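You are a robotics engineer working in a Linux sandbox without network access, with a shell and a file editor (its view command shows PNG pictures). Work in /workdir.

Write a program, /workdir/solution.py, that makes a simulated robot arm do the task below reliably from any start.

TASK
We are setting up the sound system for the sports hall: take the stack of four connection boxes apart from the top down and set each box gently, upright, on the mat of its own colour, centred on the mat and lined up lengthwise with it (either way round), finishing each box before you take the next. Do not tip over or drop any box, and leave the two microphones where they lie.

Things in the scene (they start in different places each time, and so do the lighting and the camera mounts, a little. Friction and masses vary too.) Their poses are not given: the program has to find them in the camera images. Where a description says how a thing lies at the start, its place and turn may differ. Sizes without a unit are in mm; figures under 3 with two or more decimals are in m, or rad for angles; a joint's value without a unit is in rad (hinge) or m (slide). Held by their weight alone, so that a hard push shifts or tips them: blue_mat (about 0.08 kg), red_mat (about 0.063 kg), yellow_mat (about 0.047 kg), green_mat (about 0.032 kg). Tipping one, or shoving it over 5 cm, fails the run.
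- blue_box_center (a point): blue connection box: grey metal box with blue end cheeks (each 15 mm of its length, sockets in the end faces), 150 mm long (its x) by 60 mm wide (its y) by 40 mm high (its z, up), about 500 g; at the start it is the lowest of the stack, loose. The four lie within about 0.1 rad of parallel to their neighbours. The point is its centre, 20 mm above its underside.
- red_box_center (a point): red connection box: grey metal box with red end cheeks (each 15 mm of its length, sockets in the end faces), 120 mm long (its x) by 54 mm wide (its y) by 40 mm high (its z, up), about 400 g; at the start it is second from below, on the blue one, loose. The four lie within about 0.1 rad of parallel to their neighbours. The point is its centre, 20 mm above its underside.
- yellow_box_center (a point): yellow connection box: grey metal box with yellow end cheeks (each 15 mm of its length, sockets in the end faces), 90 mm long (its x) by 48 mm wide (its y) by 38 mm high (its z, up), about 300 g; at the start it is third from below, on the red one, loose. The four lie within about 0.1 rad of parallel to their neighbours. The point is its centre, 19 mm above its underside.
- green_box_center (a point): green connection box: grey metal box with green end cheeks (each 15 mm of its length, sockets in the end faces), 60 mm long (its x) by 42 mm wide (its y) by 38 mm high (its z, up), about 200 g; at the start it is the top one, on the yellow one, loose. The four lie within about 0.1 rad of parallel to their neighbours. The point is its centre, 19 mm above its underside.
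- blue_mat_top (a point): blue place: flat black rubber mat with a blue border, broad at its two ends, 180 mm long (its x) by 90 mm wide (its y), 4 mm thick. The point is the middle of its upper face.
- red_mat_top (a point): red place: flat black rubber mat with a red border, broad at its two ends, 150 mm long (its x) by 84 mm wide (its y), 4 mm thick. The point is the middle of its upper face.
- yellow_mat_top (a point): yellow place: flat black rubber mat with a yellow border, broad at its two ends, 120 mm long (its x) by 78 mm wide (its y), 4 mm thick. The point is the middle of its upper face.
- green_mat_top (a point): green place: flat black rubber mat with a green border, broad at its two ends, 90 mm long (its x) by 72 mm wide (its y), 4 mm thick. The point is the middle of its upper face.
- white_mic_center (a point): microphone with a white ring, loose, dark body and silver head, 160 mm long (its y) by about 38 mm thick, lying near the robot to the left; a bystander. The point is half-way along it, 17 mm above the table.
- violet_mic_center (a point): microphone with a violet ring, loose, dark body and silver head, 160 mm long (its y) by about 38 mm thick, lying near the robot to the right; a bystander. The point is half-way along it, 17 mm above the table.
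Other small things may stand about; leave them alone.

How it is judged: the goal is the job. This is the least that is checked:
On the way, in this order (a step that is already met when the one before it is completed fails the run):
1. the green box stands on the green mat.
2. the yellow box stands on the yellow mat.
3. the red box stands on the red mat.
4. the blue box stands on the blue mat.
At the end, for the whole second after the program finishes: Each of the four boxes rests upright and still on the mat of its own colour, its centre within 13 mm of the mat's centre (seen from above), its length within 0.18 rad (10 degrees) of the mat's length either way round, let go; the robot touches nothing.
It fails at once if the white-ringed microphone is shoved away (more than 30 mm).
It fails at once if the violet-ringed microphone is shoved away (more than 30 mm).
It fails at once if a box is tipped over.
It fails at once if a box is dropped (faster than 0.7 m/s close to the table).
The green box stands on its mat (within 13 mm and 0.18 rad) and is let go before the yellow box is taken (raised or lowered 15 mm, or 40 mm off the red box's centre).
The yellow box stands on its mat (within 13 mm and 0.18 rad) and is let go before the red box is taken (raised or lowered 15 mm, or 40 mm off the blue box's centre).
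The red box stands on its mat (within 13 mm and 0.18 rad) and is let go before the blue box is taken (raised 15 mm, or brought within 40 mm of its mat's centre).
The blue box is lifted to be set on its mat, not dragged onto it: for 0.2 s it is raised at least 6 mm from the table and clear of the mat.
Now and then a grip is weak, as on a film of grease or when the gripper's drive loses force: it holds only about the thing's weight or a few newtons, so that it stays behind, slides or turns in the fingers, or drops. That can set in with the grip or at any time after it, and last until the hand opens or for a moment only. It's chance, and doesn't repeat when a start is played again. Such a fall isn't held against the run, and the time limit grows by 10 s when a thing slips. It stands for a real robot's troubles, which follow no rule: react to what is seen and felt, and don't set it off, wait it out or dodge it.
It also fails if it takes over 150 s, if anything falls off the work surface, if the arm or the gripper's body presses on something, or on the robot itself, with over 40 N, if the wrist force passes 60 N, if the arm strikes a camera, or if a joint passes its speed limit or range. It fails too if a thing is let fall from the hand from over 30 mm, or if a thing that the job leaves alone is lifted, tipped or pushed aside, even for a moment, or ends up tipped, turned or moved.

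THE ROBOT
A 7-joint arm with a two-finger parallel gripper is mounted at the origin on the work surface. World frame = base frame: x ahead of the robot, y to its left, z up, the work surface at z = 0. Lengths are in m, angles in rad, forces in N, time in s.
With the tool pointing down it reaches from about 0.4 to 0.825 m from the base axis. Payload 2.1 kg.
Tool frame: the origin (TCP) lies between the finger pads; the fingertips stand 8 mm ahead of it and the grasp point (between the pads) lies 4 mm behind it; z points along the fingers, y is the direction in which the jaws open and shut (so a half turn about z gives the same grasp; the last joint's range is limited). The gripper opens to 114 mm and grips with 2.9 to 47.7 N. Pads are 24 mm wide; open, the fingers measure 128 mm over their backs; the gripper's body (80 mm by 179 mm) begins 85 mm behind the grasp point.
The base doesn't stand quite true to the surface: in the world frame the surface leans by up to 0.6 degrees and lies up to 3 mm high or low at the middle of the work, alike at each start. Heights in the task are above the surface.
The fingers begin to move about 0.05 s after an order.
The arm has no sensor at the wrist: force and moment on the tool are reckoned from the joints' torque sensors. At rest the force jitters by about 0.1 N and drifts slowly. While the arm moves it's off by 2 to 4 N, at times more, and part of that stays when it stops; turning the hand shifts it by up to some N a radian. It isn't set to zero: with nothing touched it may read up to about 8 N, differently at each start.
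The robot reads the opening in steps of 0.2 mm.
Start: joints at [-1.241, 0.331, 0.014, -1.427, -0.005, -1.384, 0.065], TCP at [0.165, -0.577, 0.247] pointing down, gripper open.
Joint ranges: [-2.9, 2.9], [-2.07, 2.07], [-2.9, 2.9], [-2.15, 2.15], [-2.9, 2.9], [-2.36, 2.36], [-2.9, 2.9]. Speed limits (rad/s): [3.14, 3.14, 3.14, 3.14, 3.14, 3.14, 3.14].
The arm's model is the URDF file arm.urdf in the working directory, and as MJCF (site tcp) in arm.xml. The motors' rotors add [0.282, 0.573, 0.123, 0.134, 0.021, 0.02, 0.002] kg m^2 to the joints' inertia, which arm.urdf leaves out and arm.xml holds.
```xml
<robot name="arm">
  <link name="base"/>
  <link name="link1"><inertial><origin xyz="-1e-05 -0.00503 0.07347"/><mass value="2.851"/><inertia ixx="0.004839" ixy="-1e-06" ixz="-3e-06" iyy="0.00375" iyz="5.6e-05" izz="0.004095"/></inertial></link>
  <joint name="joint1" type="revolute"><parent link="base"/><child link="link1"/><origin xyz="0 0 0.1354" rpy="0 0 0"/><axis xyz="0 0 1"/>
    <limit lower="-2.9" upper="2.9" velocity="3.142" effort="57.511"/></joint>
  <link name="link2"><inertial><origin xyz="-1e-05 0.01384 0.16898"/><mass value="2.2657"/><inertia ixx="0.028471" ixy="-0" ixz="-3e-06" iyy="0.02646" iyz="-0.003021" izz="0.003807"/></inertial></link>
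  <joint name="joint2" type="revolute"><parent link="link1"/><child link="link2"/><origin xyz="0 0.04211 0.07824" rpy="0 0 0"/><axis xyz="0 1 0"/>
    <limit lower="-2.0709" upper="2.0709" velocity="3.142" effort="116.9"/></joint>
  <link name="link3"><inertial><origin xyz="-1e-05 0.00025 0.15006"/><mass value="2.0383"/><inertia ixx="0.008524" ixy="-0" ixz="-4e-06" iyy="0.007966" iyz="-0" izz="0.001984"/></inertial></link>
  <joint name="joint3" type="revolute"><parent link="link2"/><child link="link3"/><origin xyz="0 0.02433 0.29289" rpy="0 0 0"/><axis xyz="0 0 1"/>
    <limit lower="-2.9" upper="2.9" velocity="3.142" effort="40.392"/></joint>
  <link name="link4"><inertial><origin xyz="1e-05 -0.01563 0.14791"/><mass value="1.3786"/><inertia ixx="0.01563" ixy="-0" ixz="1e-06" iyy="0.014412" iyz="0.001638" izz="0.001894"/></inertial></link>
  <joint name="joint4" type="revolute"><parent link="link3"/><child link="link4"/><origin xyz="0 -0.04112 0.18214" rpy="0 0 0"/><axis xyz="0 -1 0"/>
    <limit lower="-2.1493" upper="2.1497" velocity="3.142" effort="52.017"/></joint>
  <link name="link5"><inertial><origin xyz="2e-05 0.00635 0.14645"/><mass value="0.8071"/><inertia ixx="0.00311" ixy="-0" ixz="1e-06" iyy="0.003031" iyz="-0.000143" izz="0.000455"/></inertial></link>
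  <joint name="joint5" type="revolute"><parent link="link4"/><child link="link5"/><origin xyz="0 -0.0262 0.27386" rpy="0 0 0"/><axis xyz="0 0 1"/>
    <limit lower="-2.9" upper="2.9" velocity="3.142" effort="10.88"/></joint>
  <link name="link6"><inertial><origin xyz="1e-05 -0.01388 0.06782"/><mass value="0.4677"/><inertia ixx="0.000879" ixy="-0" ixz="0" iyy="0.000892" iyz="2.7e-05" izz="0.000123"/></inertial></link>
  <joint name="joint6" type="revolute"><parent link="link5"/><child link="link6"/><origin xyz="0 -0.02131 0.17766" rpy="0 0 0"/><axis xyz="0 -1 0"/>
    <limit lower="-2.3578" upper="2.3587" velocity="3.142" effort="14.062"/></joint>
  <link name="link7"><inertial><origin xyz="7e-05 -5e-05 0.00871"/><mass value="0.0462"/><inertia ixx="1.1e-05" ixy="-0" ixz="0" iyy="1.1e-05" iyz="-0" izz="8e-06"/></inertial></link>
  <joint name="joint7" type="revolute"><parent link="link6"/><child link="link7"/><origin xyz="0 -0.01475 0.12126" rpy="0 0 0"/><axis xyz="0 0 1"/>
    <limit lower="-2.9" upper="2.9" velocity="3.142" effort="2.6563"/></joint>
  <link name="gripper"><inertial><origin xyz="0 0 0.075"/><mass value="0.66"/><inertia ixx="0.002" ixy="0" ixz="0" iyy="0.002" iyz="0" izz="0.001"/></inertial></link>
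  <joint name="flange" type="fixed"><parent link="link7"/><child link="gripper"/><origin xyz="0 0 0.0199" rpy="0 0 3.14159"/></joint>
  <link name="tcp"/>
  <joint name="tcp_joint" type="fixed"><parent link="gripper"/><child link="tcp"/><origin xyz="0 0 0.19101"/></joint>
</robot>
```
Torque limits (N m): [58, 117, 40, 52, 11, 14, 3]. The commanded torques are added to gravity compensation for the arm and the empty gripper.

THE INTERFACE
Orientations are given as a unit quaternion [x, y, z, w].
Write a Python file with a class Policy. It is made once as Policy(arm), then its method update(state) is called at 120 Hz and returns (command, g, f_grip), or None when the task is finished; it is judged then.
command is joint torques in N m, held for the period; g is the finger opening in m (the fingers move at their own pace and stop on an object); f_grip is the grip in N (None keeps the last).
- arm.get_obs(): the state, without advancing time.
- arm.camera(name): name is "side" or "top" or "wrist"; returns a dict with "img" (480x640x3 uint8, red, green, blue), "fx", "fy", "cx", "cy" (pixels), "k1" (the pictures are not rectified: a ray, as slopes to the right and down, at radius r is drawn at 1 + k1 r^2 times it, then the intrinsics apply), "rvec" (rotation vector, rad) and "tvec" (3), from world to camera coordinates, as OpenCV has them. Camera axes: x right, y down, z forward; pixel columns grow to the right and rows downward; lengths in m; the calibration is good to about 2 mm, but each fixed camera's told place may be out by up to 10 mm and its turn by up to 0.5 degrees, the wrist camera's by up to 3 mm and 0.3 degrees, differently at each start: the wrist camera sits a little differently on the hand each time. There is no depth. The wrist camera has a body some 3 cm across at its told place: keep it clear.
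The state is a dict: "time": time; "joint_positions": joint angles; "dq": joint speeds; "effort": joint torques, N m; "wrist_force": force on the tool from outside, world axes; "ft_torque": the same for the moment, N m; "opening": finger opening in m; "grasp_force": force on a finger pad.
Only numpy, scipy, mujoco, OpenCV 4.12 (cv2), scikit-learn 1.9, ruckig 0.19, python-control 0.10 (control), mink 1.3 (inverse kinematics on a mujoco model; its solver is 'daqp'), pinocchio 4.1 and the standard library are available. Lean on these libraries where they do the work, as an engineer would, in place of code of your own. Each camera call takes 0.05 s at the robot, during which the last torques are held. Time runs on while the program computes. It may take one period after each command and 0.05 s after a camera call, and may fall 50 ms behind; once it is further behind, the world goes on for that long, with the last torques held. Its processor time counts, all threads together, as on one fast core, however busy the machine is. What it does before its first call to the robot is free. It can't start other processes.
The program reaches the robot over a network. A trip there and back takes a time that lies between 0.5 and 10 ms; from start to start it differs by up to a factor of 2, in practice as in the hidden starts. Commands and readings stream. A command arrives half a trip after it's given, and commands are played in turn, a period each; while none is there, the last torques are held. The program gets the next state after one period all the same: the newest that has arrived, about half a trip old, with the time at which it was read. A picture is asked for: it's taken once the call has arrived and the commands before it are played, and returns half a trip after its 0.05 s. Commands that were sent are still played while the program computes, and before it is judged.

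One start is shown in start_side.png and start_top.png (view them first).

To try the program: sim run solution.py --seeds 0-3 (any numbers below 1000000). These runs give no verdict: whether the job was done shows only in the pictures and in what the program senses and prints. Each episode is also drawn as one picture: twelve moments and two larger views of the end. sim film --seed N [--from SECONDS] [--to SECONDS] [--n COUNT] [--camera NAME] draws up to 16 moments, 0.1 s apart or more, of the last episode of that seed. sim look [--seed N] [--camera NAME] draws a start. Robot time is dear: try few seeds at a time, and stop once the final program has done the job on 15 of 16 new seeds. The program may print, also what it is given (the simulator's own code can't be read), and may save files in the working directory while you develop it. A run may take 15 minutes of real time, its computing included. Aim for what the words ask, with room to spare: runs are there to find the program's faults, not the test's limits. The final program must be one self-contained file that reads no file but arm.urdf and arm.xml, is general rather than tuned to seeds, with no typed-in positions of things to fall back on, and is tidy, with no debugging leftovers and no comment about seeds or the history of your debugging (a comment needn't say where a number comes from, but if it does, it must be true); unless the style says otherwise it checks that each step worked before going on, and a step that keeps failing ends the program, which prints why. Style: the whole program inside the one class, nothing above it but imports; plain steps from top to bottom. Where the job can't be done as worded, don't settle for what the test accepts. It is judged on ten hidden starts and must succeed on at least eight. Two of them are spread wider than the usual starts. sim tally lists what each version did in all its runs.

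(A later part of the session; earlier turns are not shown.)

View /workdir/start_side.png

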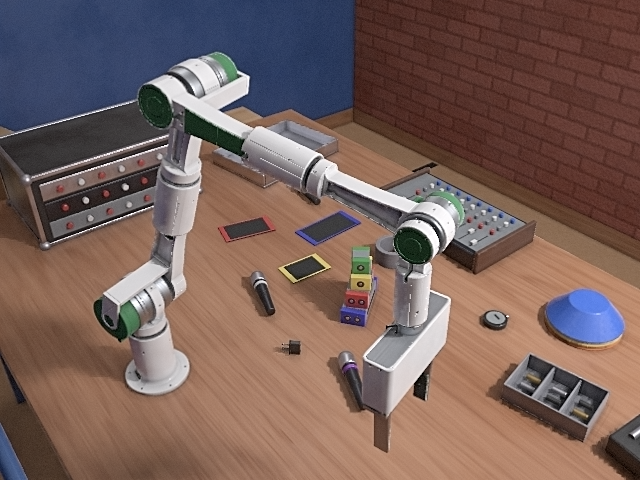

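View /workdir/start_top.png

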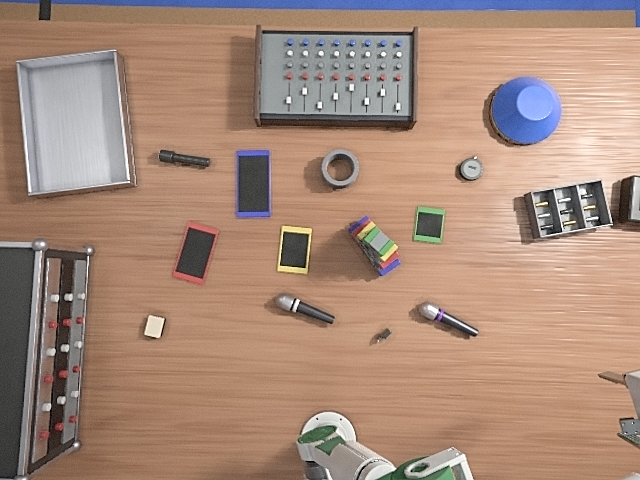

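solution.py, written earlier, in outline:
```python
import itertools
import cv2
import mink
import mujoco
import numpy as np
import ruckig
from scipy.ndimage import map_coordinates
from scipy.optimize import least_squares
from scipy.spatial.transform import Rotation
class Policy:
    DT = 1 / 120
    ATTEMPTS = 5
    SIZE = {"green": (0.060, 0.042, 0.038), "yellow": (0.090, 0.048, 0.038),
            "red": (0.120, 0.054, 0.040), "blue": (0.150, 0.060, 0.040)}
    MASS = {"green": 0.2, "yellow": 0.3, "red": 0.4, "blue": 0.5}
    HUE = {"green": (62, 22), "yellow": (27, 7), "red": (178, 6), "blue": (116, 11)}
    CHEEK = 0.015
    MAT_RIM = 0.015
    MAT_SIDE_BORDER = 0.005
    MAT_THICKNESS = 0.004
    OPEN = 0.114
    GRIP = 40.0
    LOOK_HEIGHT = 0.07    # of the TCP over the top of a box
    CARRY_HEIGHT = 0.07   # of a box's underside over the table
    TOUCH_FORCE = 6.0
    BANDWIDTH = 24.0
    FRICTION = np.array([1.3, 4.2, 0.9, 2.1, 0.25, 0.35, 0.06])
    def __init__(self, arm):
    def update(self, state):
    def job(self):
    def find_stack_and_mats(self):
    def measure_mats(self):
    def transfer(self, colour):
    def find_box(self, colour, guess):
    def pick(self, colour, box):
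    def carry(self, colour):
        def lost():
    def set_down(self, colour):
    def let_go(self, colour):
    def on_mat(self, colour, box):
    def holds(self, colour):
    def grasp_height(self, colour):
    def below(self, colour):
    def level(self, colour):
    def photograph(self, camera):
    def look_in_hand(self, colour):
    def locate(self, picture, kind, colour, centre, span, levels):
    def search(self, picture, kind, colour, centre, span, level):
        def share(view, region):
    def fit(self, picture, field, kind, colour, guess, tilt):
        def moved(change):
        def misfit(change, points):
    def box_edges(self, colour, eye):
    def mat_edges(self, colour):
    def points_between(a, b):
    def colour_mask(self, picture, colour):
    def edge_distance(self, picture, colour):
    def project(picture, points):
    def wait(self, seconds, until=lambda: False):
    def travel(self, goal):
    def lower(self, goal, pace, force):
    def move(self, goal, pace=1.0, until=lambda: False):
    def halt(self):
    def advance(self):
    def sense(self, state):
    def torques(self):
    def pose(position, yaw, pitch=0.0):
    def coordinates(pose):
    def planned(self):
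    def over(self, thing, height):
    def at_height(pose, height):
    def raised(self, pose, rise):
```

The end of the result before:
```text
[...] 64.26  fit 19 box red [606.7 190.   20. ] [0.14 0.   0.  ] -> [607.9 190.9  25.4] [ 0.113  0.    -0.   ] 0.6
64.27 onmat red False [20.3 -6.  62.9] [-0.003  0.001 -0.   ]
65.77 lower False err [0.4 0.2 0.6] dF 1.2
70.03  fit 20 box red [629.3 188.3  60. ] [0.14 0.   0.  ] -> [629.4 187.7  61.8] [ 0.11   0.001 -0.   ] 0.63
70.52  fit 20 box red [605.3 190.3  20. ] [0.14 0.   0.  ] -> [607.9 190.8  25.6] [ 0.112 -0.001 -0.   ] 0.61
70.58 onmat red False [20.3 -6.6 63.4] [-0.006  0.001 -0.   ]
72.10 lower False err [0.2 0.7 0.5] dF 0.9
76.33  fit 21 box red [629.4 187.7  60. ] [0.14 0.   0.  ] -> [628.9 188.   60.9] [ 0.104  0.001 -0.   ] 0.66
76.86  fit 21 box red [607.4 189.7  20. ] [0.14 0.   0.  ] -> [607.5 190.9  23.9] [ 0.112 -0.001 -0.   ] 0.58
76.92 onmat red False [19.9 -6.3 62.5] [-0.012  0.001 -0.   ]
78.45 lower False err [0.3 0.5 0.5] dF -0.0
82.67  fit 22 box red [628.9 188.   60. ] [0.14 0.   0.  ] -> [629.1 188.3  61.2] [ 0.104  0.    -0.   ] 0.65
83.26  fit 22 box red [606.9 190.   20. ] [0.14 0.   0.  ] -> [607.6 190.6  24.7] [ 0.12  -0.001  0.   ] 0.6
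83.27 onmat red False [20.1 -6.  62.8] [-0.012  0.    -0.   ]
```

View /workdir/pics/m1.png

View /workdir/pics/m2.png

```bash
cd /workdir; cp dev/run_481667.pkl dev/first.pkl; python3 -c "
import pickle,cv2,numpy as np
from solution import Policy
s=Policy.__new__(Policy)
L,P,F,T=pickle.load(open('dev/first.pkl','rb'))
A=[];B=[]
for i,c in [(5,'green'),(7,'green'),(8,'green'),(10,'yellow'),(13,'yellow'),(17,'red'),(18,'red')]:
  p=P[i];p['hsv']=cv2.cvtColor(p['img'],cv2.COLOR_RGB2HSV);im=p['img'][...,::-1];m=im//2;m[s.colour_mask(p,c)]=255
  A.append(im[130:460,250:400]);B.append(m[130:460,250:400])
cv2.imwrite('pics/m3.png',cv2.resize(np.vstack([np.hstack(A),np.hstack(B)]),None,fx=1.9,fy=1.9,interpolation=cv2.INTER_CUBIC))"
```

View /workdir/pics/m3.png

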